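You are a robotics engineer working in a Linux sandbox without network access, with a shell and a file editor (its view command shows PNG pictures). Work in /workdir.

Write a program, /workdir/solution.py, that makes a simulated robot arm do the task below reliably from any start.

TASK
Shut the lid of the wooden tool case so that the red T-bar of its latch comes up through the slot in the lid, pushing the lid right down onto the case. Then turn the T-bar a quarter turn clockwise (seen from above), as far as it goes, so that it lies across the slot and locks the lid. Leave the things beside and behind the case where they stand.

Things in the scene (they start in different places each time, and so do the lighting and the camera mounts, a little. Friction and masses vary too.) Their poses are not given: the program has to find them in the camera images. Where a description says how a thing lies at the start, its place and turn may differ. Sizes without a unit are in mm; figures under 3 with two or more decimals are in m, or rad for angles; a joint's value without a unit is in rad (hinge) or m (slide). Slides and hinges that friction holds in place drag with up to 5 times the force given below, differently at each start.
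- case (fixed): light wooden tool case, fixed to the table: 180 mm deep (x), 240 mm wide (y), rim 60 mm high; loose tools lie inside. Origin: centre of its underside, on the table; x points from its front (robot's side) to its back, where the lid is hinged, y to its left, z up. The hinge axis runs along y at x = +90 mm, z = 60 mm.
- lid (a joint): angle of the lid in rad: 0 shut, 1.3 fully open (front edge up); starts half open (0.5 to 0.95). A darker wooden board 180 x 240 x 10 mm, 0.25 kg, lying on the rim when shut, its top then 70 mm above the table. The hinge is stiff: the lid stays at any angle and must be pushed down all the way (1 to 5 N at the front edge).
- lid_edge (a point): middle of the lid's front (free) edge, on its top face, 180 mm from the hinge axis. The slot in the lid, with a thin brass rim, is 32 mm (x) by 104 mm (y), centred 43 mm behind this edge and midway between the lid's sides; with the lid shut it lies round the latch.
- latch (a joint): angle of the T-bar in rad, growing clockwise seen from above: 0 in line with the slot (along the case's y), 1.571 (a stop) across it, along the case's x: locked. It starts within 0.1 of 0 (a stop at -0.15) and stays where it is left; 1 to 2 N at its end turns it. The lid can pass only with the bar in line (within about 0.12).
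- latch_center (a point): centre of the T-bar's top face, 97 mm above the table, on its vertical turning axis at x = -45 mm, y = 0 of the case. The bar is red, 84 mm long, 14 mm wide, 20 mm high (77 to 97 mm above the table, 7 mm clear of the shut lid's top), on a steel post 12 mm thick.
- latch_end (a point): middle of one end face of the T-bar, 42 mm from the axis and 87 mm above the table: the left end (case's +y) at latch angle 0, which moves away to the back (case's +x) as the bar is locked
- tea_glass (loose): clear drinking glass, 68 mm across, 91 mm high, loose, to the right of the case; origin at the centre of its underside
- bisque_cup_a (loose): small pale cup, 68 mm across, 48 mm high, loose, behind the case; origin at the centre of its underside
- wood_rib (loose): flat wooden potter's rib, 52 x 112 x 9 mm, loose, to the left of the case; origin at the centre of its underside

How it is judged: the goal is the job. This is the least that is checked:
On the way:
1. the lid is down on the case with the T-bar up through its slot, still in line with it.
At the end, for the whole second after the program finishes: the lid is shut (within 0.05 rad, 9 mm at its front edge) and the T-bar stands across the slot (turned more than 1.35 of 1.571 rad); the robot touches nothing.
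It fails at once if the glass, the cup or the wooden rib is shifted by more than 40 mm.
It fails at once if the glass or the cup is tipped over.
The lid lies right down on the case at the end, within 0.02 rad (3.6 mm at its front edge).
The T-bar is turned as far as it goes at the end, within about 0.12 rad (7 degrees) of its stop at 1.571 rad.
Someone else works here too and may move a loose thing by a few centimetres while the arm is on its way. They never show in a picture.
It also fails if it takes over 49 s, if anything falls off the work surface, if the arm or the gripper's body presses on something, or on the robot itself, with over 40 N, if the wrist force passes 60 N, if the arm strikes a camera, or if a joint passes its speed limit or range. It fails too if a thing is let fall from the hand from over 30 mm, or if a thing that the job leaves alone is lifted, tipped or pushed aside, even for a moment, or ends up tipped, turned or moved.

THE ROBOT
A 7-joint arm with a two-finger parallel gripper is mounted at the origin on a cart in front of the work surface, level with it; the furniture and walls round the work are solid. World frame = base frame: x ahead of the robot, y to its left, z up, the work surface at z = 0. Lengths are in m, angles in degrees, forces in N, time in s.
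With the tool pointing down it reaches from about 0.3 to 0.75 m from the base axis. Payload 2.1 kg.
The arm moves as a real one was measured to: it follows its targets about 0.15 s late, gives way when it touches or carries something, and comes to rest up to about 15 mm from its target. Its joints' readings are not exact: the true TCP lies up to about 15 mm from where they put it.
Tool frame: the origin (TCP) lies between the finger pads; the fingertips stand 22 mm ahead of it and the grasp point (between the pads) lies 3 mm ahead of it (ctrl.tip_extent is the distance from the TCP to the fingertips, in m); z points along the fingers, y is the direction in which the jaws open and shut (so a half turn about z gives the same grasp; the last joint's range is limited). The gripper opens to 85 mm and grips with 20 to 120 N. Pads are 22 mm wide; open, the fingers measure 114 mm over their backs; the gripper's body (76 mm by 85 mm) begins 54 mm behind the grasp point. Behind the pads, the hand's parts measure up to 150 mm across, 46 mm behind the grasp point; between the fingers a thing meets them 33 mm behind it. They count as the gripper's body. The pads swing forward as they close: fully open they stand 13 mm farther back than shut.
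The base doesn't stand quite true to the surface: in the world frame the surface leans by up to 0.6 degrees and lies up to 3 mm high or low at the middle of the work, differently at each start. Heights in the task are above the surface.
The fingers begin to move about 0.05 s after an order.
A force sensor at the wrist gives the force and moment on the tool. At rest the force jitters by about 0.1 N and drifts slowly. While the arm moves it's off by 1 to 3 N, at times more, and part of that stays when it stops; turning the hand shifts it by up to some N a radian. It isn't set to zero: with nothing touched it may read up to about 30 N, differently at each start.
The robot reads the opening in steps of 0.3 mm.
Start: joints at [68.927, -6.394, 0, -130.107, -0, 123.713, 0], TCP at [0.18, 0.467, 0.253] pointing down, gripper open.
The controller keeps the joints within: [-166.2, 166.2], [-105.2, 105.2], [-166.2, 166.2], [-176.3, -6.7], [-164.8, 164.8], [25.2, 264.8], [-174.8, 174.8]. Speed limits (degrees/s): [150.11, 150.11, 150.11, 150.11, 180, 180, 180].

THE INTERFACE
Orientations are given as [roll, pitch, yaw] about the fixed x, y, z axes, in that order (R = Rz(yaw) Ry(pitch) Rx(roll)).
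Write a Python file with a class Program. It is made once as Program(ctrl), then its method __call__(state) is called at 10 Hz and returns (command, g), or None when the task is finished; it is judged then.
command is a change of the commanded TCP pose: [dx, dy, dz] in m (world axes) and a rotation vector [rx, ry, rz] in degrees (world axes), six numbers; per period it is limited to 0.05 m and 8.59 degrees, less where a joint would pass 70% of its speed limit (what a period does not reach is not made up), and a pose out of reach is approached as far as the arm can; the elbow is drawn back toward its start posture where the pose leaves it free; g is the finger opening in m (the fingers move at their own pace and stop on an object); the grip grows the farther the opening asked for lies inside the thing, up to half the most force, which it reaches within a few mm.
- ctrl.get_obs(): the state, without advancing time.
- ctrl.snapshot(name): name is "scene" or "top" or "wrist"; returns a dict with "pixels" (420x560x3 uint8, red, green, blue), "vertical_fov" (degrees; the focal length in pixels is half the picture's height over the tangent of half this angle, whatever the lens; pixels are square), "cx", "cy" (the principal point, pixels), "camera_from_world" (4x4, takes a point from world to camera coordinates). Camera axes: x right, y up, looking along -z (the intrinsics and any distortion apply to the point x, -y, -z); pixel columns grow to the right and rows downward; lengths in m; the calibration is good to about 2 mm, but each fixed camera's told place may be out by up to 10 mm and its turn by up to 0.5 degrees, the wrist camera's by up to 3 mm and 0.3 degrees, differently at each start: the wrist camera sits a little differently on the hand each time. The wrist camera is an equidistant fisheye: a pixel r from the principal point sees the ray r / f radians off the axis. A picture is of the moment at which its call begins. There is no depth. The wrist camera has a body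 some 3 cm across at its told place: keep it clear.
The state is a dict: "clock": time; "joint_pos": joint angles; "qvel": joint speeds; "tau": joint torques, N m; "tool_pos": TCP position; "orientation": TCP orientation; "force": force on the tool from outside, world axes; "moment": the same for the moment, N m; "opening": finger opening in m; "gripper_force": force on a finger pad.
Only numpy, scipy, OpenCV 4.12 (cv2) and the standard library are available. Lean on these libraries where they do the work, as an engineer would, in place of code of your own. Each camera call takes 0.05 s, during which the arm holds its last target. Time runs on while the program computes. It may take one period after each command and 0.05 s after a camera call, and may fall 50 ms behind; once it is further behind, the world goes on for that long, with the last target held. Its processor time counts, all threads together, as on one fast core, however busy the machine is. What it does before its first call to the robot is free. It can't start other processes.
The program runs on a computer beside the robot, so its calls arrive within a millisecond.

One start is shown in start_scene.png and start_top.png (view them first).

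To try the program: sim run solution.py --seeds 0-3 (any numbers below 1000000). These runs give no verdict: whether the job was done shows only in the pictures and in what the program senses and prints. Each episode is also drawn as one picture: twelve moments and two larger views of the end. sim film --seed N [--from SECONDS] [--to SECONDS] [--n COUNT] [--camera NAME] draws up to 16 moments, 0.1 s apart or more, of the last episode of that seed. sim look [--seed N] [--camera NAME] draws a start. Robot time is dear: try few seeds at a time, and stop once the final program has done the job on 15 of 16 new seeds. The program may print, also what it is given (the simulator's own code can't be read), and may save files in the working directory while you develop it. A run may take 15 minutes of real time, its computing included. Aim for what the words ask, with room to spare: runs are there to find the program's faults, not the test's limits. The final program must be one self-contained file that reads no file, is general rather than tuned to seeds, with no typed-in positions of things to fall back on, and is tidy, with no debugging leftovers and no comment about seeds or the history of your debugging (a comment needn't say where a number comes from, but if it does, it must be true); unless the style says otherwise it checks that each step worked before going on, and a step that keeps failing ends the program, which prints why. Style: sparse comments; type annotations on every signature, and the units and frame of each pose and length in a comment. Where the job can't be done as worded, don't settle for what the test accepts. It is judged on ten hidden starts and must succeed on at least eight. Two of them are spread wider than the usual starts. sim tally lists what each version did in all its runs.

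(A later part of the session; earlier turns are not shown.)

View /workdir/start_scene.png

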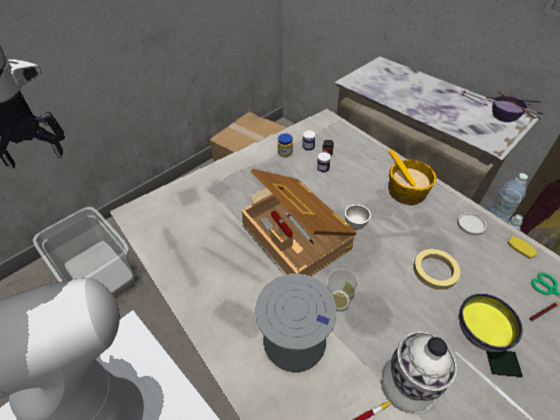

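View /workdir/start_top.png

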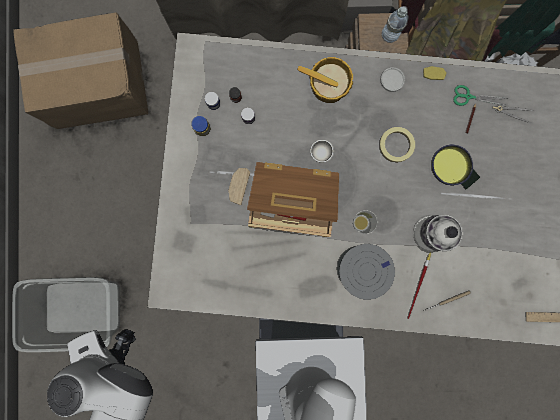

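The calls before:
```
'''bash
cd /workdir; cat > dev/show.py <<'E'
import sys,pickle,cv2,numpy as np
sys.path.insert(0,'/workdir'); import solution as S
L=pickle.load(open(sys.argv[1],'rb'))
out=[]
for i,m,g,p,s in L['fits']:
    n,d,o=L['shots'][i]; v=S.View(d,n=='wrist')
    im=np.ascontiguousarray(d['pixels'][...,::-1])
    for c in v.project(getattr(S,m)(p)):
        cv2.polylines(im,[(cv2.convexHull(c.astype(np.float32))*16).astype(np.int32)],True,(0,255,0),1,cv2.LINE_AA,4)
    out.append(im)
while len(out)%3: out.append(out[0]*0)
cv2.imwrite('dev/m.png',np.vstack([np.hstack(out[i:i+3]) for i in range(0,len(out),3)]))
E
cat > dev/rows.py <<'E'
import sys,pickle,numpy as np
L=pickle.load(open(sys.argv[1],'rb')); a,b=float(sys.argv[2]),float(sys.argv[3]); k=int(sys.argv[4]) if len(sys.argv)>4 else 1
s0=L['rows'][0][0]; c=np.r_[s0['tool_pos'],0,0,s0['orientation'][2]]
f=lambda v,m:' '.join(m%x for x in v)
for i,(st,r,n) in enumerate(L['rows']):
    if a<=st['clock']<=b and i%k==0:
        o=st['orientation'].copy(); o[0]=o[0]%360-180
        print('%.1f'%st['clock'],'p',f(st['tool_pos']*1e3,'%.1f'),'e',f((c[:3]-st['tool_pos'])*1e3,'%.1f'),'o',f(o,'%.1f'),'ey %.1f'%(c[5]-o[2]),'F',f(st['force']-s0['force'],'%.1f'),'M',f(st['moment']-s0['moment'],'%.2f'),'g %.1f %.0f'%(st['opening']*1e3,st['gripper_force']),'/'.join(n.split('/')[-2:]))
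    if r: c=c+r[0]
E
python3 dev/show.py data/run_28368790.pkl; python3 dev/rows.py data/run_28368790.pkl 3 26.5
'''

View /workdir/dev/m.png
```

```text
3.0 p 557.9 -5.7 326.7 e 7.2 -5.7 2.5 o -0.2 -2.2 -13.1 ey -3.9 F 1.7 -2.9 0.8 M -0.08 0.07 0.03 g 85.1 0 move/glide
3.1 p 563.8 -12.8 327.6 e 4.1 -2.1 2.2 o -0.2 -2.1 -14.5 ey -3.2 F 2.0 -2.3 -0.2 M -0.08 0.06 0.04 g 85.1 0 move/glide
3.2 p 567.9 -17.3 328.1 e 0.9 1.3 1.9 o -0.2 -2.0 -15.4 ey -2.4 F 1.9 -2.7 0.4 M -0.08 0.06 0.04 g 85.1 0 move/hold
3.4 p 570.2 -19.1 328.3 e -1.4 3.0 1.7 o -0.3 -1.9 -16.0 ey -1.9 F 1.6 -2.8 0.2 M -0.09 0.07 0.03 g 85.1 0 move/hold
3.5 p 571.0 -18.9 328.3 e -2.2 2.9 1.7 o -0.3 -1.8 -16.2 ey -1.6 F 1.4 -2.2 0.2 M -0.05 0.08 0.04 g 85.1 0 inspect_case/hold
3.5 p 571.0 -18.2 328.3 e -2.2 2.1 1.7 o -0.3 -1.7 -16.2 ey -1.6 F 1.4 -2.1 -0.1 M -0.03 0.09 0.04 g 85.1 0 inspect_case/hold
3.6 p 571.0 -18.0 328.4 e -2.1 1.9 1.6 o -0.3 -1.7 -16.3 ey -1.5 F 1.3 -2.0 -0.1 M -0.04 0.08 0.05 g 85.1 0 inspect_case/hold
3.8 p 571.0 -18.2 328.4 e -2.1 2.1 1.6 o -0.3 -1.7 -16.3 ey -1.5 F 1.4 -2.1 -0.2 M -0.04 0.09 0.05 g 85.1 0 move/glide
3.9 p 571.0 -18.3 328.3 e 2.4 8.2 -4.1 o -0.3 -1.7 -16.3 ey -1.6 F 1.4 -2.7 -0.1 M -0.09 0.10 0.04 g 79.3 0 move/glide
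4.0 p 571.2 -15.5 326.8 e 14.1 20.9 -17.7 o -0.2 -1.5 -16.4 ey -1.7 F 0.4 -3.1 0.8 M -0.18 0.11 0.04 g 65.8 0 move/glide
4.1 p 573.5 -4.6 319.8 e 26.5 29.3 -29.3 o -0.0 -0.8 -16.4 ey -1.9 F 1.0 -4.3 1.4 M -0.20 0.13 0.03 g 51.2 0 move/glide
4.2 p 581.0 14.2 305.2 e 31.0 26.1 -29.7 o -0.0 0.1 -16.5 ey -2.0 F 1.7 -3.5 1.9 M -0.09 0.11 0.03 g 35.6 0 move/glide
4.3 p 594.0 33.7 285.4 e 22.5 12.5 -15.7 o -0.2 0.8 -16.6 ey -2.0 F 2.1 -1.5 0.3 M 0.04 -0.02 0.03 g 19.7 0 move/hold
4.4 p 605.9 45.3 268.0 e 10.6 0.9 1.8 o -0.6 1.4 -16.7 ey -1.9 F 1.6 -0.2 -1.6 M 0.08 -0.09 0.04 g 4.1 0 move/hold
4.5 p 613.5 46.9 260.6 e 3.0 -0.7 9.1 o -1.0 1.5 -16.8 ey -1.7 F 2.5 -1.3 -1.9 M 0.02 -0.09 0.03 g 0.0 0 move/glide
4.6 p 617.4 44.1 262.7 e -0.1 1.7 2.4 o -0.9 1.2 -17.1 ey -1.5 F 2.2 -1.9 0.1 M -0.07 -0.07 0.04 g 0.0 0 move/glide
4.7 p 618.6 41.9 264.7 e 0.4 2.9 -11.1 o -0.7 1.0 -17.3 ey -1.3 F 1.1 -2.6 0.6 M -0.08 0.02 0.05 g 0.0 0 move/glide
4.8 p 617.7 41.4 261.5 e 3.1 2.4 -19.5 o -0.6 1.2 -17.4 ey -1.3 F 1.3 -2.4 0.7 M -0.05 0.01 0.04 g 0.0 0 move/glide
4.9 p 617.9 41.1 251.7 e 3.7 2.3 -14.4 o -0.4 1.1 -17.6 ey -1.2 F 1.9 -2.7 0.8 M -0.05 0.01 0.03 g 0.0 0 move/hold
5.0 p 618.8 40.4 240.0 e 2.8 3.0 -2.7 o -0.3 0.9 -17.7 ey -1.1 F 2.0 -2.7 -1.0 M -0.08 0.01 0.03 g 0.0 0 move/hold
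5.1 p 619.9 40.0 234.4 e 1.7 3.4 2.9 o -0.2 0.8 -17.7 ey -1.1 F 1.2 -2.3 -1.4 M -0.08 0.01 0.04 g 0.0 0 push_lid/move
5.2 p 620.8 40.4 234.5 e 0.4 4.3 0.9 o -0.1 0.6 -17.7 ey -0.9 F 1.3 -2.7 0.0 M -0.09 0.02 0.04 g 0.0 0 push_lid/move
5.3 p 621.4 41.3 234.6 e -0.8 4.4 -1.1 o 0.0 0.5 -17.7 ey -0.7 F 1.8 -2.5 -0.1 M -0.09 0.01 0.03 g 0.0 0 push_lid/move
5.4 p 621.7 43.0 234.1 e -2.0 3.6 -2.5 o 0.2 0.4 -17.5 ey -0.7 F 1.4 -2.0 -0.2 M -0.07 0.01 0.03 g 0.0 0 push_lid/move
5.5 p 621.4 44.7 232.2 e -2.6 2.2 -2.4 o 0.3 0.4 -17.4 ey -0.7 F 1.3 -2.5 0.1 M -0.07 0.03 0.03 g 0.0 0 push_lid/move
5.6 p 620.8 45.9 229.5 e -2.8 0.9 -0.9 o 0.4 0.3 -17.3 ey -0.7 F 1.4 -2.1 0.2 M -0.08 0.03 0.03 g 0.0 0 push_lid/hold
5.7 p 620.3 46.3 227.2 e -2.3 0.4 1.4 o 0.5 0.3 -17.2 ey -0.7 F 1.5 -2.4 0.0 M -0.09 0.02 0.03 g 0.0 0 push_lid/hold
5.8 p 620.1 46.4 226.2 e -2.2 0.4 2.5 o 0.5 0.3 -17.3 ey -0.7 F 1.6 -2.2 -0.1 M -0.07 0.04 0.04 g 0.0 0 push_lid/hold
5.9 p 620.3 46.4 226.2 e -2.4 0.4 2.4 o 0.6 0.2 -17.3 ey -0.7 F 1.7 -2.4 0.2 M -0.09 0.02 0.03 g 0.0 0 shut_lid/push_lid
6.0 p 620.4 46.5 226.3 e -5.8 1.3 0.4 o 0.7 0.3 -17.3 ey -0.7 F 2.1 -2.2 0.3 M -0.09 0.02 0.04 g 0.0 0 shut_lid/push_lid
6.1 p 619.4 47.1 225.6 e -8.1 1.7 -0.9 o 0.7 0.3 -17.2 ey -0.8 F 2.0 -1.9 0.4 M -0.10 0.00 0.04 g 0.0 0 shut_lid/push_lid
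6.2 p 616.8 48.4 223.3 e -8.7 1.4 -0.7 o 0.8 0.4 -17.1 ey -0.9 F 1.8 -2.4 0.4 M -0.09 0.01 0.04 g 0.0 0 shut_lid/push_lid
6.3 p 613.5 49.9 220.6 e -8.6 0.9 -0.3 o 0.8 0.5 -17.0 ey -1.0 F 1.2 -2.6 0.1 M -0.09 0.02 0.03 g 0.0 0 shut_lid/push_lid
6.4 p 610.1 51.2 218.3 e -8.4 0.5 -0.2 o 0.9 0.6 -16.9 ey -1.1 F 1.6 -2.3 -0.2 M -0.09 0.02 0.03 g 0.0 0 shut_lid/push_lid
6.5 p 606.8 52.3 216.2 e -8.2 0.4 -0.5 o 1.0 0.6 -16.8 ey -1.2 F 1.1 -2.4 -0.1 M -0.11 0.02 0.03 g 0.0 0 shut_lid/push_lid
6.6 p 603.5 53.4 214.0 e -7.9 0.3 -0.8 o 1.0 0.6 -16.8 ey -1.2 F 1.5 -2.6 0.0 M -0.10 0.01 0.03 g 0.0 0 shut_lid/push_lid
6.7 p 600.2 54.5 211.7 e -7.7 0.1 -1.0 o 1.1 0.7 -16.8 ey -1.2 F 2.5 -2.2 0.4 M -0.10 0.02 0.02 g 0.0 0 shut_lid/push_lid
6.8 p 599.3 54.8 211.2 e -9.6 0.6 -3.1 o 1.2 0.3 -16.8 ey -1.1 F 4.2 -3.1 0.5 M -0.34 -0.73 0.02 g 0.0 1 shut_lid/push_lid
6.9 p 599.0 54.9 211.1 e -12.2 1.4 -5.6 o 1.4 -0.2 -16.9 ey -1.1 F 5.2 -3.6 4.0 M -0.42 -0.97 0.01 g -0.0 3 shut_lid/push_lid
7.0 p 598.0 55.3 210.4 e -14.0 1.9 -7.7 o 1.5 -0.5 -16.9 ey -1.1 F 5.2 -3.6 4.9 M -0.45 -0.88 -0.00 g -0.0 3 shut_lid/push_lid
7.1 p 595.3 56.2 208.1 e -14.0 1.8 -8.2 o 1.5 -0.5 -16.9 ey -1.1 F 4.9 -3.4 5.5 M -0.44 -0.76 0.01 g -0.0 3 shut_lid/push_lid
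7.2 p 591.9 57.4 205.1 e -13.3 1.4 -8.1 o 1.5 -0.4 -16.9 ey -1.1 F 4.3 -3.4 5.3 M -0.42 -0.68 0.01 g -0.0 3 shut_lid/push_lid
7.3 p 588.8 58.5 202.2 e -12.7 1.1 -8.1 o 1.5 -0.4 -16.9 ey -1.1 F 4.3 -3.6 5.1 M -0.40 -0.65 0.00 g -0.0 3 shut_lid/push_lid
7.4 p 585.9 59.5 199.3 e -12.3 0.9 -8.3 o 1.5 -0.4 -16.9 ey -1.1 F 4.2 -3.2 5.9 M -0.36 -0.63 0.01 g -0.0 3 shut_lid/push_lid
7.5 p 583.1 60.4 196.4 e -12.0 0.7 -8.5 o 1.5 -0.3 -16.9 ey -1.1 F 4.1 -3.0 5.7 M -0.31 -0.58 0.01 g -0.0 3 shut_lid/push_lid
7.6 p 580.4 61.4 193.3 e -11.6 0.5 -8.6 o 1.6 -0.3 -16.9 ey -1.1 F 3.9 -2.9 5.4 M -0.25 -0.51 0.02 g -0.0 3 shut_lid/push_lid
7.7 p 577.6 62.3 190.2 e -11.2 0.2 -8.6 o 1.6 -0.3 -16.9 ey -1.1 F 3.7 -2.7 5.3 M -0.25 -0.50 0.02 g -0.0 3 shut_lid/push_lid
7.8 p 575.0 63.3 186.9 e -10.8 -0.0 -8.7 o 1.6 -0.2 -16.9 ey -1.1 F 3.9 -2.4 5.7 M -0.21 -0.47 0.02 g -0.0 3 shut_lid/push_lid
7.9 p 572.5 64.1 183.7 e -10.4 -0.3 -8.7 o 1.6 -0.2 -16.9 ey -1.1 F 3.6 -2.2 6.0 M -0.18 -0.42 0.01 g -0.0 3 shut_lid/push_lid
8.0 p 570.1 65.0 180.3 e -10.0 -0.5 -8.8 o 1.6 -0.2 -16.9 ey -1.1 F 3.0 -2.7 5.8 M -0.14 -0.38 0.02 g -0.0 3 shut_lid/push_lid
8.1 p 567.7 65.8 176.9 e -9.6 -0.7 -8.8 o 1.6 -0.1 -16.9 ey -1.1 F 3.5 -2.2 6.0 M -0.09 -0.37 0.03 g -0.0 3 shut_lid/push_lid
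8.2 p 565.5 66.6 173.4 e -9.3 -0.9 -8.8 o 1.6 -0.1 -16.9 ey -1.1 F 2.8 -2.1 5.9 M -0.07 -0.33 0.02 g -0.0 3 shut_lid/push_lid
8.3 p 563.4 67.4 170.0 e -9.0 -1.2 -8.9 o 1.6 -0.1 -16.9 ey -1.1 F 3.6 -2.3 5.7 M -0.02 -0.37 0.02 g -0.0 3 shut_lid/push_lid
8.4 p 561.4 68.1 166.6 e -8.7 -1.3 -9.1 o 1.6 -0.1 -16.9 ey -1.1 F 3.4 -2.1 5.9 M 0.02 -0.41 0.00 g -0.0 3 shut_lid/push_lid
8.5 p 559.6 68.8 163.4 e -8.5 -1.5 -9.5 o 1.6 -0.2 -16.9 ey -1.1 F 3.9 -1.7 5.3 M 0.06 -0.51 0.01 g -0.0 3 shut_lid/push_lid
8.6 p 557.9 69.4 160.3 e -8.3 -1.6 -10.0 o 1.7 -0.3 -16.9 ey -1.0 F 4.3 -2.1 4.8 M 0.09 -0.62 -0.00 g -0.0 3 shut_lid/push_lid
8.7 p 556.3 69.9 157.2 e -8.2 -1.8 -10.7 o 1.7 -0.4 -16.9 ey -1.0 F 4.6 -2.0 5.0 M 0.12 -0.73 -0.00 g -0.0 3 shut_lid/push_lid
8.8 p 554.8 70.5 154.3 e -8.1 -1.9 -11.6 o 1.8 -0.6 -16.9 ey -1.0 F 5.4 -1.4 4.4 M 0.16 -0.88 -0.01 g -0.0 3 shut_lid/push_lid
8.9 p 553.4 71.0 151.5 e -8.0 -2.0 -12.5 o 1.8 -0.7 -16.9 ey -1.0 F 5.5 -1.7 4.3 M 0.19 -1.00 -0.01 g -0.0 3 shut_lid/push_lid
9.0 p 552.1 71.5 148.4 e -7.9 -2.1 -13.2 o 1.9 -0.8 -16.9 ey -1.0 F 5.4 -1.6 5.0 M 0.23 -1.00 -0.02 g -0.0 3 shut_lid/push_lid
9.1 p 550.7 72.0 144.8 e -7.6 -2.3 -13.5 o 1.9 -0.9 -16.9 ey -1.0 F 5.0 -1.1 4.6 M 0.28 -0.96 -0.02 g -0.0 3 shut_lid/push_lid
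9.2 p 549.3 72.5 140.9 e -7.2 -2.5 -13.4 o 1.9 -0.8 -16.9 ey -1.0 F 5.3 -1.3 4.6 M 0.34 -0.91 -0.01 g -0.0 3 shut_lid/push_lid
9.3 p 548.0 73.0 136.9 e -6.8 -2.8 -13.3 o 1.8 -0.8 -16.9 ey -1.0 F 5.0 -0.9 4.6 M 0.38 -0.85 -0.02 g -0.0 3 shut_lid/push_lid
9.4 p 546.8 73.5 133.0 e -6.4 -3.0 -13.4 o 1.8 -0.8 -16.9 ey -1.1 F 4.4 -0.6 5.3 M 0.41 -0.81 0.00 g -0.0 3 shut_lid/push_lid
9.5 p 545.8 73.9 129.2 e -6.1 -3.2 -13.5 o 1.8 -0.8 -16.9 ey -1.1 F 4.5 -0.3 5.0 M 0.47 -0.79 -0.01 g -0.0 3 shut_lid/push_lid
9.6 p 544.9 74.3 125.4 e -5.8 -3.4 -13.6 o 1.8 -0.8 -16.9 ey -1.1 F 5.2 -0.6 5.8 M 0.51 -0.75 -0.01 g -0.0 3 shut_lid/push_lid
9.7 p 544.0 74.7 121.5 e -5.5 -3.6 -13.7 o 1.8 -0.8 -16.9 ey -1.1 F 4.7 -0.0 5.0 M 0.57 -0.72 -0.00 g -0.0 3 shut_lid/push_lid
9.8 p 543.2 75.0 117.6 e -4.9 -3.8 -11.2 o 1.7 -0.7 -16.9 ey -1.1 F 4.4 0.2 5.2 M 0.61 -0.69 -0.01 g -0.0 3 shut_lid/push_lid
9.9 p 542.7 75.3 114.4 e -4.6 -4.0 -9.5 o 1.7 -0.7 -16.9 ey -1.1 F 3.7 0.4 4.9 M 0.62 -0.60 -0.01 g -0.0 3 shut_lid/push_lid
10.0 p 542.5 75.4 112.7 e -4.4 -4.1 -9.2 o 1.7 -0.7 -16.9 ey -1.1 F 3.9 0.3 4.9 M 0.63 -0.55 0.00 g -0.0 3 shut_lid/push_lid
10.1 p 542.3 75.4 111.7 e -4.4 -4.1 -9.7 o 1.7 -0.7 -16.9 ey -1.1 F 4.1 0.3 5.3 M 0.66 -0.56 0.01 g -0.0 3 shut_lid/push_lid
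10.2 p 542.2 75.5 110.8 e -4.4 -4.2 -10.2 o 1.7 -0.7 -16.9 ey -1.1 F 4.0 0.5 5.2 M 0.66 -0.59 -0.01 g -0.0 3 shut_lid/push_lid
10.3 p 542.0 75.6 109.6 e -4.3 -4.2 -10.4 o 1.7 -0.7 -16.9 ey -1.1 F 4.1 0.1 5.5 M 0.68 -0.59 -0.00 g -0.0 3 shut_lid/push_lid
10.4 p 541.8 75.7 108.1 e -4.2 -4.3 -10.3 o 1.7 -0.7 -16.9 ey -1.1 F 3.8 0.7 5.4 M 0.69 -0.57 0.01 g -0.0 3 shut_lid/push_lid
10.5 p 541.7 75.8 106.5 e -4.2 -4.3 -10.2 o 1.7 -0.7 -16.9 ey -1.1 F 4.0 0.5 5.6 M 0.71 -0.55 0.00 g -0.0 3 shut_lid/push_lid
10.6 p 541.5 75.9 105.0 e -4.1 -4.4 -10.1 o 1.7 -0.7 -16.9 ey -1.1 F 4.1 0.4 5.5 M 0.72 -0.54 0.00 g -0.0 3 shut_lid/push_lid
10.7 p 541.4 75.9 103.5 e -4.0 -4.5 -10.1 o 1.7 -0.7 -16.9 ey -1.1 F 4.2 0.4 5.7 M 0.74 -0.53 0.00 g -0.0 3 shut_lid/push_lid
10.8 p 541.3 76.0 102.1 e -3.9 -4.5 -10.2 o 1.7 -0.7 -16.9 ey -1.1 F 3.4 0.3 5.5 M 0.75 -0.51 0.01 g -0.0 3 shut_lid/push_lid
10.9 p 541.2 76.1 100.7 e -3.9 -4.6 -10.2 o 1.7 -0.7 -16.9 ey -1.1 F 3.9 0.7 5.5 M 0.79 -0.50 0.01 g -0.0 3 shut_lid/push_lid
11.0 p 541.1 76.2 99.3 e -3.8 -4.7 -10.2 o 1.7 -0.7 -16.9 ey -1.1 F 3.9 0.7 5.1 M 0.77 -0.51 0.03 g -0.0 3 shut_lid/push_lid
11.1 p 541.0 76.2 98.0 e -3.7 -4.7 -10.3 o 1.7 -0.7 -16.8 ey -1.1 F 2.9 0.1 8.1 M 0.73 -0.36 0.04 g -0.0 5 shut_lid/push_lid
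11.2 p 541.0 76.3 97.9 e -3.7 -4.8 -11.7 o 1.7 -0.7 -16.8 ey -1.1 F 0.8 0.4 11.0 M 0.71 0.24 0.06 g -0.0 6 shut_lid/push_lid
11.3 p 541.0 76.3 97.8 e -3.7 -4.8 -13.1 o 1.7 -0.7 -16.9 ey -1.1 F 1.2 0.2 11.5 M 0.69 0.12 0.06 g -0.0 6 shut_lid/push_lid
11.4 p 540.9 76.2 97.8 e -3.6 -4.8 -14.5 o 1.7 -0.7 -16.9 ey -1.1 F 1.4 0.3 11.8 M 0.72 0.05 0.06 g -0.0 6 shut_lid/push_lid
11.5 p 540.9 76.2 97.8 e -3.6 -4.8 -15.9 o 1.7 -0.7 -16.9 ey -1.1 F 0.8 0.4 13.4 M 0.72 0.19 0.06 g -0.0 7 shut_lid/push_lid
11.6 p 540.9 76.2 97.7 e -3.5 -4.8 -17.3 o 1.7 -0.7 -16.9 ey -1.1 F 0.4 0.3 15.1 M 0.72 0.32 0.06 g -0.0 8 shut_lid/push_lid
11.7 p 540.9 76.2 97.7 e -3.4 -4.8 -18.6 o 1.7 -0.7 -16.9 ey -1.1 F -0.0 0.2 16.6 M 0.71 0.44 0.07 g -0.0 8 push_lid/hold
11.8 p 540.9 76.2 97.6 e -3.4 -4.8 -18.6 o 1.7 -0.7 -16.9 ey -1.1 F -0.3 0.2 18.3 M 0.70 0.58 0.09 g -0.0 9 push_lid/hold
11.9 p 540.9 76.2 97.6 e -3.4 -4.8 -18.6 o 1.7 -0.7 -16.9 ey -1.1 F -0.4 0.1 18.1 M 0.71 0.57 0.08 g -0.0 9 push_lid/hold
12.0 p 540.9 76.2 97.6 e -3.4 -4.8 -18.6 o 1.7 -0.7 -16.9 ey -1.1 F -0.4 0.2 18.2 M 0.71 0.57 0.09 g -0.0 9 push_lid/glide
12.1 p 540.9 76.2 97.6 e -3.3 -4.8 -15.7 o 1.7 -0.7 -16.9 ey -1.1 F -0.4 0.1 18.0 M 0.70 0.57 0.07 g -0.0 9 push_lid/glide
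12.2 p 540.9 76.2 97.7 e -3.1 -4.9 -7.7 o 1.7 -0.7 -16.9 ey -1.1 F 0.0 0.2 16.5 M 0.72 0.48 0.08 g -0.0 8 push_lid/glide
12.3 p 541.0 76.3 98.0 e -3.0 -5.0 4.2 o 1.8 -0.7 -16.9 ey -1.1 F 1.5 0.6 7.8 M 0.72 0.02 0.05 g -0.0 4 push_lid/glide
12.4 p 541.3 76.0 98.5 e -2.9 -4.9 18.0 o 1.8 -0.8 -16.9 ey -1.1 F 0.9 -1.6 -0.7 M -0.05 0.10 0.04 g -0.0 0 push_lid/glide
12.5 p 543.2 74.2 102.4 e -4.4 -3.2 28.5 o 1.9 -1.1 -17.1 ey -0.9 F 1.3 -1.6 -1.5 M -0.11 0.08 0.03 g 0.0 0 push_lid/glide
12.6 p 546.1 73.3 114.0 e -7.0 -2.4 29.1 o 2.2 -1.6 -17.1 ey -0.8 F 1.9 -1.5 -0.4 M -0.12 0.08 0.04 g 0.0 0 push_lid/glide
12.7 p 547.3 73.7 130.3 e -8.0 -2.8 20.8 o 2.3 -1.8 -17.1 ey -0.9 F 1.5 -3.2 0.3 M -0.09 0.06 0.03 g 0.0 0 push_lid/glide
12.8 p 546.6 73.9 145.0 e -7.2 -3.1 9.0 o 2.4 -1.9 -17.0 ey -0.9 F 1.3 -1.8 1.1 M -0.10 0.07 0.04 g 0.0 0 move/glide
12.9 p 545.1 73.9 153.2 e -5.3 -5.2 4.6 o 2.4 -1.8 -17.0 ey -1.0 F 1.3 -2.1 0.6 M -0.10 0.11 0.03 g 5.8 0 move/glide
13.0 p 544.3 72.9 155.6 e -3.2 -10.5 13.5 o 2.3 -1.7 -17.0 ey -0.9 F 1.6 -2.1 0.0 M -0.08 0.12 0.03 g 20.7 0 move/glide
13.1 p 545.0 69.3 158.3 e -1.8 -16.9 28.5 o 2.2 -1.7 -17.2 ey -0.7 F 1.2 -1.0 -1.8 M -0.05 0.14 0.04 g 35.9 0 move/glide
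13.2 p 548.4 61.7 169.3 e -2.6 -22.0 40.2 o 2.0 -1.6 -17.7 ey -0.2 F 1.0 -1.4 -1.2 M -0.04 0.11 0.03 g 50.5 0 move/glide
13.3 p 553.2 49.6 190.4 e -4.2 -24.5 45.1 o 1.6 -1.6 -18.5 ey 0.5 F 2.8 -1.7 -2.0 M -0.03 0.08 0.04 g 65.4 0 move/glide
13.4 p 556.8 34.5 218.3 e -4.7 -24.5 44.2 o 1.3 -1.6 -18.9 ey 0.9 F 2.4 -1.9 -0.8 M -0.05 0.08 0.05 g 79.0 0 move/glide
13.5 p 558.9 18.3 248.6 e -3.8 -22.9 39.9 o 1.1 -1.5 -19.1 ey 1.0 F 1.0 -1.7 -0.4 M -0.08 0.07 0.04 g 85.1 0 move/glide
13.6 p 560.1 2.7 277.4 e -2.3 -20.1 33.8 o 0.8 -1.4 -19.1 ey 1.1 F 1.3 -2.0 -0.9 M -0.09 0.07 0.04 g 85.1 0 move/glide
13.7 p 561.3 -10.9 302.6 e -1.5 -16.4 26.3 o 0.6 -1.2 -19.1 ey 1.1 F 1.4 -2.8 0.4 M -0.12 0.08 0.04 g 85.1 0 move/glide
13.8 p 562.9 -21.8 322.6 e -1.7 -11.8 17.6 o 0.3 -1.0 -19.1 ey 1.1 F 1.1 -4.0 1.7 M -0.12 0.03 0.04 g 85.1 0 move/glide
13.9 p 563.7 -29.3 336.7 e -2.0 -6.4 7.3 o 0.1 -0.8 -19.1 ey 1.1 F 0.9 -3.4 1.1 M -0.12 0.06 0.03 g 85.1 0 move/hold
14.0 p 563.5 -32.8 344.4 e -1.9 -2.9 -0.3 o 0.0 -0.6 -19.0 ey 1.0 F 1.6 -2.3 1.5 M -0.11 0.03 0.03 g 85.1 0 move/hold
14.1 p 563.2 -33.3 345.6 e -1.6 -2.5 -1.6 o -0.1 -0.4 -19.0 ey 1.0 F 1.4 -1.7 0.9 M -0.03 0.05 0.04 g 85.1 0 inspect_case/hold
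14.2 p 563.2 -33.3 343.7 e -1.6 -2.5 0.4 o -0.2 -0.2 -19.0 ey 1.0 F 1.6 -2.1 0.0 M -0.06 0.04 0.03 g 85.1 0 inspect_case/hold
14.3 p 563.3 -33.3 342.0 e -1.7 -2.5 2.0 o -0.2 -0.1 -19.0 ey 1.0 F 1.6 -2.1 -0.1 M -0.06 0.04 0.04 g 85.1 0 inspect_case/hold
14.4 p 563.5 -33.3 341.7 e -1.9 -2.4 2.3 o -0.2 -0.0 -19.0 ey 1.0 F 1.8 -2.5 -0.2 M -0.08 0.03 0.04 g 85.1 0 move/glide
14.6 p 563.9 -33.3 342.3 e -2.5 -2.3 -5.0 o -0.2 -0.1 -19.0 ey 1.0 F 1.5 -2.3 0.3 M -0.07 0.02 0.03 g 85.1 0 move/glide
14.7 p 563.9 -33.2 340.9 e -3.1 -2.1 -22.7 o -0.3 0.0 -18.9 ey 1.3 F 1.5 -2.5 1.4 M -0.06 0.01 0.03 g 85.1 0 move/glide
14.8 p 561.2 -33.0 331.6 e -1.3 -1.9 -41.0 o -0.6 1.0 -18.8 ey 1.5 F 1.5 -2.5 2.4 M -0.06 0.02 0.04 g 85.1 0 move/glide
14.8 p 558.5 -32.9 309.2 e 0.4 -1.6 -49.2 o -0.9 2.0 -18.6 ey 1.7 F 0.8 -2.1 1.0 M -0.06 -0.00 0.04 g 85.1 0 move/glide
14.9 p 557.4 -32.9 276.7 e 0.6 -1.1 -44.2 o -1.1 2.5 -18.2 ey 1.7 F 1.1 -2.9 0.1 M -0.06 -0.04 0.04 g 85.1 0 move/glide
15.1 p 556.3 -32.8 242.7 e 1.2 -0.9 -29.3 o -1.3 2.7 -17.9 ey 1.6 F 0.9 -3.0 -0.3 M -0.07 -0.06 0.03 g 85.1 0 move/glide
15.2 p 555.4 -32.7 216.3 e 1.8 -1.0 -9.6 o -1.4 2.8 -17.5 ey 1.3 F 0.6 -1.3 -2.1 M -0.05 -0.04 0.04 g 85.1 0 move/hold
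15.2 p 555.7 -32.6 202.5 e 1.6 -1.1 4.1 o -1.4 2.7 -17.3 ey 1.1 F 1.6 -1.8 -2.1 M -0.04 -0.06 0.03 g 85.1 0 move/hold
15.3 p 556.8 -32.6 201.0 e 0.5 -1.1 5.6 o -1.3 2.4 -17.2 ey 1.0 F 1.6 -2.5 -0.6 M -0.05 -0.05 0.04 g 85.1 0 inspect_bar/hold
15.4 p 557.4 -32.7 203.0 e -0.2 -1.0 3.6 o -1.2 2.2 -17.2 ey 1.0 F 1.8 -1.9 0.3 M -0.05 -0.03 0.03 g 85.1 0 inspect_bar/hold
15.6 p 557.8 -32.7 204.4 e -0.5 -1.0 2.2 o -1.1 2.0 -17.2 ey 1.0 F 1.4 -2.6 -0.2 M -0.06 -0.02 0.04 g 85.1 0 inspect_bar/hold
15.7 p 557.8 -32.6 204.7 e -0.6 -1.0 1.9 o -1.1 2.0 -17.2 ey 1.0 F 1.8 -2.5 -0.4 M -0.06 -0.03 0.04 g 85.1 0 move/glide
15.8 p 557.8 -32.5 204.7 e -0.4 -0.9 6.3 o -1.1 2.0 -17.2 ey 1.0 F 1.7 -2.1 -0.3 M -0.05 -0.04 0.04 g 85.1 0 move/glide
15.9 p 558.0 -32.5 205.5 e -0.1 -0.4 15.9 o -1.1 1.9 -17.2 ey 1.0 F 1.8 -2.1 -1.1 M -0.05 -0.01 0.03 g 85.1 0 move/glide
16.0 p 559.1 -32.5 210.6 e -0.7 0.1 21.3 o -0.9 1.4 -17.1 ey 0.9 F 1.5 -2.2 -0.5 M -0.05 -0.01 0.04 g 85.1 0 move/glide
16.1 p 561.4 -32.6 221.2 e -2.8 0.3 15.1 o -0.6 0.4 -17.1 ey 0.9 F 2.2 -2.3 -0.3 M -0.06 0.01 0.04 g 85.1 0 move/hold
16.2 p 563.5 -32.6 232.6 e -4.9 0.3 3.7 o -0.2 -0.7 -17.0 ey 0.9 F 1.4 -2.7 0.2 M -0.07 0.03 0.04 g 85.1 0 move/hold
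16.3 p 564.2 -32.5 238.2 e -5.6 0.3 -2.0 o -0.1 -1.2 -17.0 ey 0.9 F 1.6 -2.5 0.8 M -0.06 0.05 0.04 g 85.1 0 inspect_bar/hold
16.4 p 563.1 -32.4 237.5 e -4.5 0.2 -1.3 o -0.1 -1.1 -17.0 ey 0.8 F 0.9 -2.6 0.3 M -0.06 0.08 0.04 g 85.1 0 inspect_bar/hold
16.5 p 561.7 -32.3 235.9 e -3.2 0.0 0.3 o -0.1 -0.9 -17.0 ey 0.8 F 1.6 -2.1 -0.2 M -0.04 0.07 0.04 g 85.1 0 inspect_bar/hold
16.6 p 561.5 -32.3 235.6 e -2.9 -0.0 0.6 o -0.1 -0.9 -17.0 ey 0.8 F 1.8 -2.2 0.1 M -0.05 0.05 0.04 g 85.1 0 move/glide
16.8 p 561.5 -32.3 235.6 e -3.1 0.1 -0.0 o -0.1 -0.9 -17.0 ey 1.4 F 1.7 -2.0 -0.1 M -0.06 0.05 0.05 g 79.3 0 move/glide
16.9 p 561.4 -32.2 235.6 e -3.8 0.4 -1.9 o -0.1 -0.9 -16.7 ey 2.8 F 1.9 -2.2 0.3 M -0.06 0.05 0.04 g 65.8 0 move/glide
16.9 p 560.7 -32.0 234.7 e -4.3 0.7 -4.2 o -0.2 -0.8 -15.7 ey 4.7 F 1.9 -2.7 0.0 M -0.07 0.02 0.04 g 51.2 0 move/glide
17.1 p 558.7 -31.6 232.5 e -4.0 1.0 -6.2 o -0.2 -0.5 -13.8 ey 6.6 F 2.2 -2.6 0.7 M -0.04 0.03 0.04 g 49.8 0 move/glide
17.1 p 555.6 -31.1 229.1 e -3.0 1.4 -8.0 o -0.3 -0.1 -10.9 ey 8.3 F 1.4 -1.5 0.9 M -0.06 0.04 0.04 g 49.8 0 move/glide
17.2 p 552.6 -30.4 224.7 e -2.4 1.7 -9.8 o -0.3 0.3 -6.9 ey 10.0 F 1.6 -2.1 0.6 M -0.07 0.02 0.03 g 49.8 0 move/glide
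17.4 p 549.8 -29.6 219.3 e -2.2 2.1 -11.1 o -0.3 0.4 -2.2 ey 11.3 F 1.6 -1.9 -0.3 M -0.05 0.01 0.03 g 49.8 0 move/glide
17.4 p 546.8 -28.6 212.7 e -2.2 2.3 -11.9 o -0.2 0.6 3.4 ey 12.4 F 1.3 -1.7 -0.6 M -0.06 0.02 0.03 g 49.8 0 move/glide
17.6 p 543.9 -27.5 205.3 e -2.3 2.5 -12.2 o -0.1 0.7 9.5 ey 13.1 F 1.6 -0.3 -1.0 M -0.06 0.01 0.02 g 49.8 0 move/glide
17.6 p 540.8 -26.3 197.5 e -2.3 2.6 -12.2 o 0.0 0.8 16.1 ey 13.6 F 1.7 -0.1 -0.4 M -0.06 0.01 0.02 g 49.8 0 move/glide
17.8 p 537.7 -25.0 189.6 e -2.2 2.6 -11.9 o 0.2 0.9 22.9 ey 13.6 F 1.2 -1.0 -0.1 M -0.04 -0.01 0.01 g 49.8 0 move/glide
17.9 p 534.6 -23.7 181.8 e -2.0 2.6 -11.4 o 0.4 1.0 29.8 ey 13.4 F 1.8 0.0 -0.2 M -0.05 -0.01 0.00 g 49.8 0 move/glide
17.9 p 531.6 -22.4 174.3 e -1.6 2.4 -10.7 o 0.6 1.0 36.5 ey 12.8 F 0.7 1.2 1.1 M -0.04 -0.00 0.00 g 49.8 0 move/glide
18.1 p 528.7 -21.1 167.2 e -1.2 2.1 -9.8 o 0.8 1.0 43.0 ey 11.8 F 0.2 -0.4 0.3 M -0.03 -0.00 0.01 g 49.8 0 move/glide
18.1 p 526.1 -19.8 160.7 e -0.6 1.7 -8.5 o 1.0 0.9 49.0 ey 10.6 F -0.4 -0.3 -0.4 M -0.04 -0.00 0.01 g 49.8 0 move/glide
18.2 p 523.8 -18.7 155.0 e 0.0 1.3 -7.1 o 1.2 0.8 54.3 ey 9.1 F -0.5 -0.8 -0.6 M -0.04 -0.00 0.00 g 49.8 0 move/glide
18.4 p 521.9 -17.7 150.3 e 0.6 0.8 -5.6 o 1.3 0.7 58.8 ey 7.4 F 0.6 0.0 0.6 M -0.04 -0.00 0.00 g 49.8 0 move/glide
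18.4 p 520.5 -16.9 146.8 e 1.3 0.4 -3.9 o 1.4 0.6 62.4 ey 5.5 F -0.3 0.2 0.1 M -0.04 0.01 -0.01 g 49.8 0 move/glide
18.6 p 519.6 -16.4 144.4 e 2.0 -0.0 -2.1 o 1.5 0.6 65.0 ey 3.5 F -0.4 0.3 0.4 M -0.04 -0.00 0.00 g 49.8 0 move/hold
18.6 p 519.2 -16.1 143.3 e 2.4 -0.3 -1.0 o 1.5 0.5 66.5 ey 1.9 F -0.2 0.4 -0.4 M -0.03 -0.00 -0.00 g 49.8 0 move/hold
18.8 p 519.2 -16.1 143.1 e 2.4 -0.3 -0.9 o 1.4 0.5 67.2 ey 1.3 F -0.1 -0.0 0.2 M -0.04 -0.01 0.00 g 49.8 0 turn_bar/move
18.9 p 519.3 -16.1 143.2 e 3.8 -0.4 -1.4 o 1.4 0.5 67.5 ey 1.1 F -0.1 0.2 -0.0 M -0.04 0.01 -0.00 g 49.8 0 turn_bar/move
18.9 p 520.2 -16.1 143.3 e 4.4 -0.5 -2.0 o 1.2 0.4 67.6 ey 1.0 F 0.2 0.2 -0.1 M -0.05 -0.01 0.01 g 49.8 0 turn_bar/move
19.1 p 521.6 -16.2 143.2 e 4.3 -0.6 -2.4 o 0.8 0.2 67.7 ey 0.9 F 0.1 -0.2 0.2 M -0.05 -0.00 -0.00 g 49.8 0 turn_bar/move
19.1 p 522.8 -16.2 142.6 e 3.9 -0.6 -2.3 o 0.5 0.1 67.8 ey 0.9 F -0.2 -0.2 0.3 M -0.03 0.01 -0.00 g 49.8 0 move/glide
19.2 p 523.8 -16.2 141.9 e 3.0 -0.6 -3.0 o 0.2 -0.0 67.8 ey 0.8 F -0.5 0.2 0.3 M -0.03 0.02 0.01 g 49.8 0 move/glide
19.4 p 524.2 -16.2 141.0 e 2.8 -0.6 -5.9 o 0.0 -0.1 67.8 ey 0.8 F -0.2 -0.1 -0.2 M -0.05 0.04 0.00 g 49.8 0 move/glide
19.4 p 524.1 -16.2 138.9 e 3.1 -0.7 -9.7 o -0.0 -0.1 67.8 ey 0.8 F -0.3 0.4 0.7 M -0.04 0.03 0.00 g 49.8 0 move/glide
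19.6 p 523.9 -16.1 134.6 e 3.7 -0.8 -12.3 o -0.1 -0.1 67.8 ey 0.8 F 0.0 0.0 0.2 M -0.02 0.03 0.00 g 49.8 0 move/glide
19.6 p 523.7 -16.0 128.0 e 4.2 -0.9 -12.6 o -0.1 -0.2 67.8 ey 0.8 F -0.1 0.6 0.6 M -0.02 0.05 0.00 g 49.8 0 move/glide
19.8 p 523.8 -15.9 120.3 e 4.4 -1.1 -10.8 o -0.2 -0.2 67.8 ey 0.7 F -0.6 -0.1 0.2 M -0.03 0.06 0.00 g 49.8 0 move/glide
19.9 p 524.2 -15.9 113.0 e 4.1 -1.2 -7.4 o -0.2 -0.3 67.8 ey 0.7 F -0.5 -0.4 -0.6 M -0.04 0.04 0.01 g 49.8 0 move/glide
19.9 p 524.9 -15.8 107.4 e 3.5 -1.2 -3.1 o -0.3 -0.3 67.8 ey 0.7 F -0.2 -0.5 -0.0 M -0.03 0.06 0.01 g 49.8 0 move/hold
20.1 p 525.4 -15.8 104.2 e 3.0 -1.3 0.1 o -0.3 -0.3 67.8 ey 0.7 F -0.2 -0.1 -0.5 M -0.02 0.06 0.01 g 49.8 0 move/hold
20.1 p 525.7 -15.8 103.5 e 2.7 -1.3 0.7 o -0.4 -0.3 67.8 ey 0.7 F 0.0 -0.0 0.4 M -0.04 0.07 0.01 g 49.8 0 turn_bar/move
20.2 p 525.9 -15.8 103.6 e 2.1 -1.5 1.6 o -0.4 -0.4 67.8 ey 0.7 F -0.0 0.2 0.2 M -0.03 0.03 0.01 g 49.8 0 turn_bar/move
20.4 p 525.9 -15.8 103.6 e 1.6 -1.6 2.5 o -0.4 -0.4 67.8 ey 0.7 F -0.1 0.2 0.1 M -0.03 0.05 -0.00 g 49.8 0 turn_bar/move
20.4 p 525.9 -15.8 103.6 e 1.2 -1.8 3.4 o -0.4 -0.4 67.8 ey 0.6 F -0.0 0.1 0.2 M -0.03 0.06 0.00 g 49.8 0 turn_bar/move
20.6 p 525.9 -15.8 103.6 e 0.7 -2.0 4.2 o -0.4 -0.4 67.8 ey 0.6 F -0.0 0.0 0.1 M -0.02 0.04 0.00 g 49.8 0 turn_bar/move
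20.6 p 525.9 -15.8 103.6 e 0.3 -2.2 5.1 o -0.4 -0.4 67.8 ey 0.5 F 0.0 0.1 0.1 M -0.03 0.04 -0.00 g 49.8 0 turn_bar/move
20.8 p 526.0 -15.8 103.8 e -0.2 -2.4 5.9 o -0.5 -0.4 67.8 ey 0.5 F -0.1 0.1 0.1 M -0.03 0.05 0.01 g 49.8 0 turn_bar/move
20.9 p 526.2 -15.8 104.3 e -0.9 -2.6 6.2 o -0.5 -0.4 67.8 ey 0.5 F -0.1 -0.1 0.4 M -0.03 0.05 0.01 g 49.8 0 turn_bar/move
20.9 p 526.6 -15.9 105.2 e -1.8 -2.7 6.0 o -0.6 -0.4 67.8 ey 0.4 F -0.3 0.1 0.1 M -0.04 0.05 0.01 g 49.8 0 turn_bar/move
21.1 p 526.9 -16.1 106.0 e -2.8 -2.6 5.6 o -0.7 -0.4 67.8 ey 0.4 F -0.3 0.1 0.1 M -0.04 0.06 0.02 g 49.8 0 turn_bar/move
21.1 p 527.2 -16.2 106.5 e -3.8 -2.6 5.3 o -0.7 -0.5 67.7 ey 0.4 F 0.1 0.2 0.2 M -0.04 0.04 0.01 g 49.8 0 turn_bar/move
21.2 p 527.2 -16.3 106.7 e -4.7 -2.5 5.1 o -0.8 -0.5 67.7 ey 0.4 F -0.0 0.1 0.1 M -0.03 0.06 0.00 g 49.8 0 turn_bar/move
21.4 p 526.9 -16.3 106.6 e -5.2 -2.6 5.2 o -0.7 -0.4 67.7 ey 0.4 F -0.1 0.1 0.3 M -0.02 0.05 0.01 g 49.8 0 turn_bar/move
21.4 p 526.0 -16.3 106.3 e -5.0 -2.6 5.5 o -0.5 -0.4 67.7 ey 0.3 F -0.0 0.2 0.0 M -0.01 0.05 0.00 g 49.8 0 turn_bar/move
21.6 p 525.0 -16.3 106.1 e -4.5 -2.6 5.8 o -0.3 -0.3 67.7 ey 0.3 F -0.4 0.5 -0.1 M -0.03 0.04 0.01 g 49.8 0 turn_bar/hold
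21.6 p 524.4 -16.4 106.3 e -3.9 -2.6 5.6 o -0.1 -0.2 67.8 ey 0.3 F 0.1 0.5 -0.1 M -0.03 0.04 0.00 g 49.8 0 turn_bar/hold
21.8 p 524.2 -16.4 106.5 e -3.7 -2.5 5.4 o -0.0 -0.2 67.8 ey 0.3 F 0.1 0.6 -0.1 M -0.02 0.02 -0.00 g 49.8 0 turn_bar/hold
21.9 p 524.2 -16.5 106.5 e -3.7 -2.5 5.4 o -0.0 -0.1 67.8 ey 0.3 F 0.3 0.2 0.1 M -0.03 0.02 -0.00 g 49.8 0 turn_bar/hold
21.9 p 524.1 -16.5 106.5 e -3.6 -2.4 5.4 o 0.0 -0.1 67.8 ey 0.3 F 0.1 0.2 -0.1 M -0.03 0.02 -0.00 g 44.1 0 turn_bar/hold
22.1 p 524.1 -16.6 106.5 e -3.6 -2.4 5.4 o 0.0 -0.1 67.8 ey 0.3 F 0.0 0.2 0.0 M -0.03 0.03 0.01 g 29.2 0 turn_bar/hold
22.1 p 521.7 -15.8 106.6 e -1.2 -3.1 5.3 o 0.5 0.1 67.8 ey 0.2 F -4.8 4.4 2.0 M 1.21 1.16 0.08 g 14.2 6 turn_bar/hold
22.2 p 521.6 -15.6 106.8 e -1.0 -3.3 5.1 o 0.5 0.2 68.1 ey -0.0 F -0.3 1.4 -4.6 M 0.26 -0.23 0.08 g 12.5 64 turn_bar/hold
22.4 p 521.6 -15.6 106.8 e -1.0 -3.3 5.1 o 0.5 0.2 68.1 ey -0.0 F -0.2 1.5 -3.5 M 0.18 -0.21 0.07 g 12.5 64 turn_bar/hold
22.4 p 521.6 -15.6 106.8 e -1.0 -3.3 5.1 o 0.5 0.2 68.1 ey -0.0 F -0.1 1.4 -3.9 M 0.18 -0.22 0.08 g 12.5 64 turn_bar/hold
22.6 p 521.6 -15.6 106.8 e -1.0 -3.3 5.1 o 0.5 0.2 68.1 ey -0.0 F -0.2 1.4 -4.0 M 0.17 -0.22 0.09 g 12.5 64 turn_bar/hold
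22.6 p 521.6 -15.6 106.8 e -1.0 -3.3 5.1 o 0.5 0.2 68.1 ey -0.0 F -0.1 1.3 -3.7 M 0.17 -0.22 0.08 g 12.5 64 lock_latch/turn_bar
22.8 p 521.6 -15.6 106.8 e -1.0 -3.3 5.1 o 0.5 0.2 68.1 ey -3.4 F -0.1 1.8 -3.9 M 0.26 -0.23 0.09 g 12.5 64 lock_latch/turn_bar
22.9 p 521.6 -15.6 106.8 e -1.0 -3.3 5.1 o 0.5 0.2 67.5 ey -6.3 F -0.8 2.8 -2.9 M 0.55 0.06 0.21 g 12.5 64 lock_latch/turn_bar
22.9 p 521.4 -15.5 106.8 e -0.9 -3.4 5.1 o 0.5 0.3 65.3 ey -7.5 F -3.6 2.8 1.1 M 0.58 0.63 0.22 g 12.5 65 lock_latch/turn_bar
23.1 p 521.2 -15.4 106.8 e -0.6 -3.5 5.1 o 0.5 0.4 62.4 ey -8.1 F -4.0 2.5 1.9 M 0.71 0.68 0.23 g 12.5 65 lock_latch/turn_bar
23.1 p 520.9 -15.2 106.8 e -0.4 -3.7 5.1 o 0.5 0.5 59.2 ey -8.3 F -3.6 3.5 1.3 M 0.83 0.73 0.23 g 12.5 65 lock_latch/turn_bar
23.2 p 520.6 -15.1 106.8 e -0.1 -3.9 5.1 o 0.5 0.6 55.9 ey -8.5 F -3.8 3.4 1.6 M 1.00 0.78 0.22 g 12.5 65 lock_latch/turn_bar
23.4 p 520.4 -14.8 106.8 e 0.1 -4.1 5.1 o 0.5 0.7 52.6 ey -8.6 F -3.7 4.0 1.4 M 1.10 0.82 0.23 g 12.5 65 lock_latch/turn_bar
23.4 p 520.1 -14.6 106.8 e 0.4 -4.3 5.1 o 0.5 0.7 49.2 ey -8.6 F -4.5 4.0 1.6 M 1.17 0.87 0.22 g 12.5 65 lock_latch/turn_bar
23.6 p 519.9 -14.4 106.8 e 0.6 -4.5 5.1 o 0.5 0.7 45.8 ey -8.7 F -3.8 4.2 1.5 M 1.20 0.91 0.23 g 12.5 65 lock_latch/turn_bar
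23.6 p 519.7 -14.2 106.8 e 0.9 -4.8 5.1 o 0.6 0.8 42.4 ey -8.7 F -4.9 4.0 1.2 M 1.23 0.97 0.24 g 12.5 65 lock_latch/turn_bar
23.8 p 519.5 -13.9 106.8 e 1.1 -5.0 5.1 o 0.6 0.8 39.0 ey -8.7 F -5.0 4.7 1.7 M 1.26 1.00 0.24 g 12.5 65 lock_latch/turn_bar
23.9 p 519.3 -13.7 106.8 e 1.3 -5.3 5.1 o 0.6 0.8 35.5 ey -8.7 F -4.4 4.9 1.9 M 1.29 1.04 0.24 g 12.5 65 lock_latch/turn_bar
23.9 p 519.1 -13.4 106.9 e 1.4 -5.5 5.0 o 0.7 0.8 32.1 ey -8.7 F -4.2 4.3 1.4 M 1.32 1.10 0.25 g 12.5 65 lock_latch/turn_bar
24.1 p 518.9 -13.1 106.9 e 1.6 -5.8 5.0 o 0.7 0.9 28.7 ey -8.8 F -5.5 5.3 1.2 M 1.36 1.13 0.24 g 12.5 65 lock_latch/turn_bar
24.1 p 518.8 -12.8 106.9 e 1.7 -6.1 5.0 o 0.7 0.9 25.3 ey -8.8 F -5.5 5.2 1.9 M 1.41 1.17 0.25 g 12.5 65 lock_latch/turn_bar
24.2 p 518.7 -12.5 106.9 e 1.9 -6.4 5.0 o 0.7 1.0 21.8 ey -8.8 F -4.9 5.2 1.9 M 1.44 1.21 0.26 g 12.5 65 lock_latch/turn_bar
24.4 p 518.5 -12.2 106.9 e 2.0 -6.7 5.0 o 0.8 1.0 18.4 ey -8.8 F -5.6 5.0 2.4 M 1.49 1.25 0.25 g 12.5 65 lock_latch/turn_bar
24.4 p 518.5 -11.9 106.9 e 2.1 -7.1 5.0 o 0.8 1.0 15.0 ey -8.8 F -6.5 4.9 1.8 M 1.52 1.30 0.26 g 12.5 65 lock_latch/turn_bar
24.6 p 518.4 -11.6 106.9 e 2.1 -7.4 5.0 o 0.8 1.1 11.6 ey -8.8 F -5.8 5.4 2.0 M 1.60 1.33 0.26 g 12.5 65 lock_latch/turn_bar
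24.6 p 518.4 -11.2 106.9 e 2.2 -7.7 5.0 o 0.8 1.1 8.1 ey -8.8 F -6.6 5.7 1.8 M 1.63 1.35 0.26 g 12.5 65 lock_latch/turn_bar
24.8 p 518.3 -10.9 106.9 e 2.2 -8.0 5.0 o 0.8 1.2 4.7 ey -8.8 F -6.7 5.5 1.5 M 1.70 1.38 0.27 g 12.5 65 lock_latch/turn_bar
24.9 p 518.3 -10.6 106.9 e 2.2 -8.4 5.0 o 0.8 1.2 1.3 ey -8.9 F -6.0 5.8 1.3 M 1.71 1.39 0.27 g 12.5 65 lock_latch/turn_bar
24.9 p 518.3 -10.2 106.9 e 2.2 -8.7 5.0 o 0.8 1.3 -2.1 ey -8.9 F -6.0 6.1 1.2 M 1.75 1.36 0.27 g 12.5 65 lock_latch/turn_bar
25.1 p 518.3 -9.9 106.9 e 2.2 -9.1 5.0 o 0.8 1.3 -5.6 ey -8.9 F -5.5 6.1 0.6 M 1.80 1.22 0.27 g 12.5 65 lock_latch/turn_bar
25.1 p 518.4 -9.5 106.9 e 2.2 -9.4 5.0 o 0.7 1.4 -9.0 ey -6.6 F -4.9 5.8 -0.3 M 1.84 0.91 0.25 g 12.5 65 lock_latch/turn_bar
25.2 p 518.4 -9.3 106.9 e 2.2 -9.7 5.0 o 0.7 1.4 -11.4 ey -5.4 F -3.0 5.5 -1.2 M 1.84 0.57 0.24 g 12.5 65 lock_latch/turn_bar
25.4 p 518.4 -9.2 106.9 e 2.2 -9.8 5.0 o 0.7 1.4 -13.0 ey -4.9 F -3.3 6.5 -2.1 M 1.90 0.35 0.24 g 12.5 64 lock_latch/turn_bar
25.4 p 518.4 -9.0 106.9 e 2.1 -9.9 5.0 o 0.7 1.4 -14.4 ey -4.7 F -2.2 6.8 -2.8 M 1.95 0.21 0.23 g 12.5 64 lock_latch/turn_bar
25.6 p 518.4 -8.9 106.9 e 2.1 -10.0 5.0 o 0.7 1.5 -15.6 ey -4.6 F -1.3 6.6 -3.4 M 1.96 -0.00 0.23 g 12.5 64 lock_latch/turn_bar
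25.6 p 518.4 -8.8 106.9 e 2.1 -10.1 5.0 o 0.7 1.5 -16.7 ey -4.6 F -0.9 7.0 -4.2 M 2.02 -0.15 0.24 g 12.5 64 lock_latch/turn_bar
25.8 p 518.4 -8.7 106.9 e 2.1 -10.2 5.0 o 0.7 1.5 -17.8 ey -4.7 F -0.5 6.8 -4.1 M 1.98 -0.27 0.49 g 12.5 65 lock_latch/turn_bar
25.9 p 518.4 -8.7 106.9 e 2.1 -10.3 5.0 o 0.7 1.5 -18.4 ey -5.2 F -0.2 6.7 -4.1 M 2.12 -0.29 0.77 g 12.5 67 lock_latch/turn_bar
25.9 p 518.4 -8.7 106.9 e 2.1 -10.3 5.0 o 0.6 1.5 -19.0 ey -5.7 F -0.1 6.9 -3.4 M 2.20 -0.28 0.98 g 12.5 70 turn_bar/hold
26.1 p 518.4 -8.6 106.9 e 2.1 -10.3 5.0 o 0.6 1.5 -19.6 ey -5.1 F -0.4 6.7 -2.8 M 2.22 -0.25 1.20 g 12.5 73 turn_bar/hold
26.1 p 518.4 -8.6 106.9 e 2.1 -10.3 5.0 o 0.6 1.5 -19.9 ey -4.9 F -0.3 6.7 -2.8 M 2.24 -0.25 1.27 g 12.5 74 turn_bar/hold
26.2 p 518.4 -8.6 106.9 e 2.1 -10.3 5.0 o 0.6 1.5 -19.9 ey -4.9 F -0.2 6.8 -2.7 M 2.25 -0.23 1.29 g 12.5 74 turn_bar/hold
26.4 p 518.4 -9.1 106.9 e 2.1 -9.8 5.0 o 0.6 1.5 -20.5 ey -4.2 F 1.4 -1.3 -0.8 M 0.12 0.08 0.03 g 18.6 0 turn_bar/hold
26.4 p 519.6 -15.5 108.0 e 0.9 -3.5 3.9 o 0.6 1.4 -22.3 ey -2.5 F 1.8 -3.0 0.0 M -0.11 -0.00 0.03 g 33.2 0 turn_bar/hold
```

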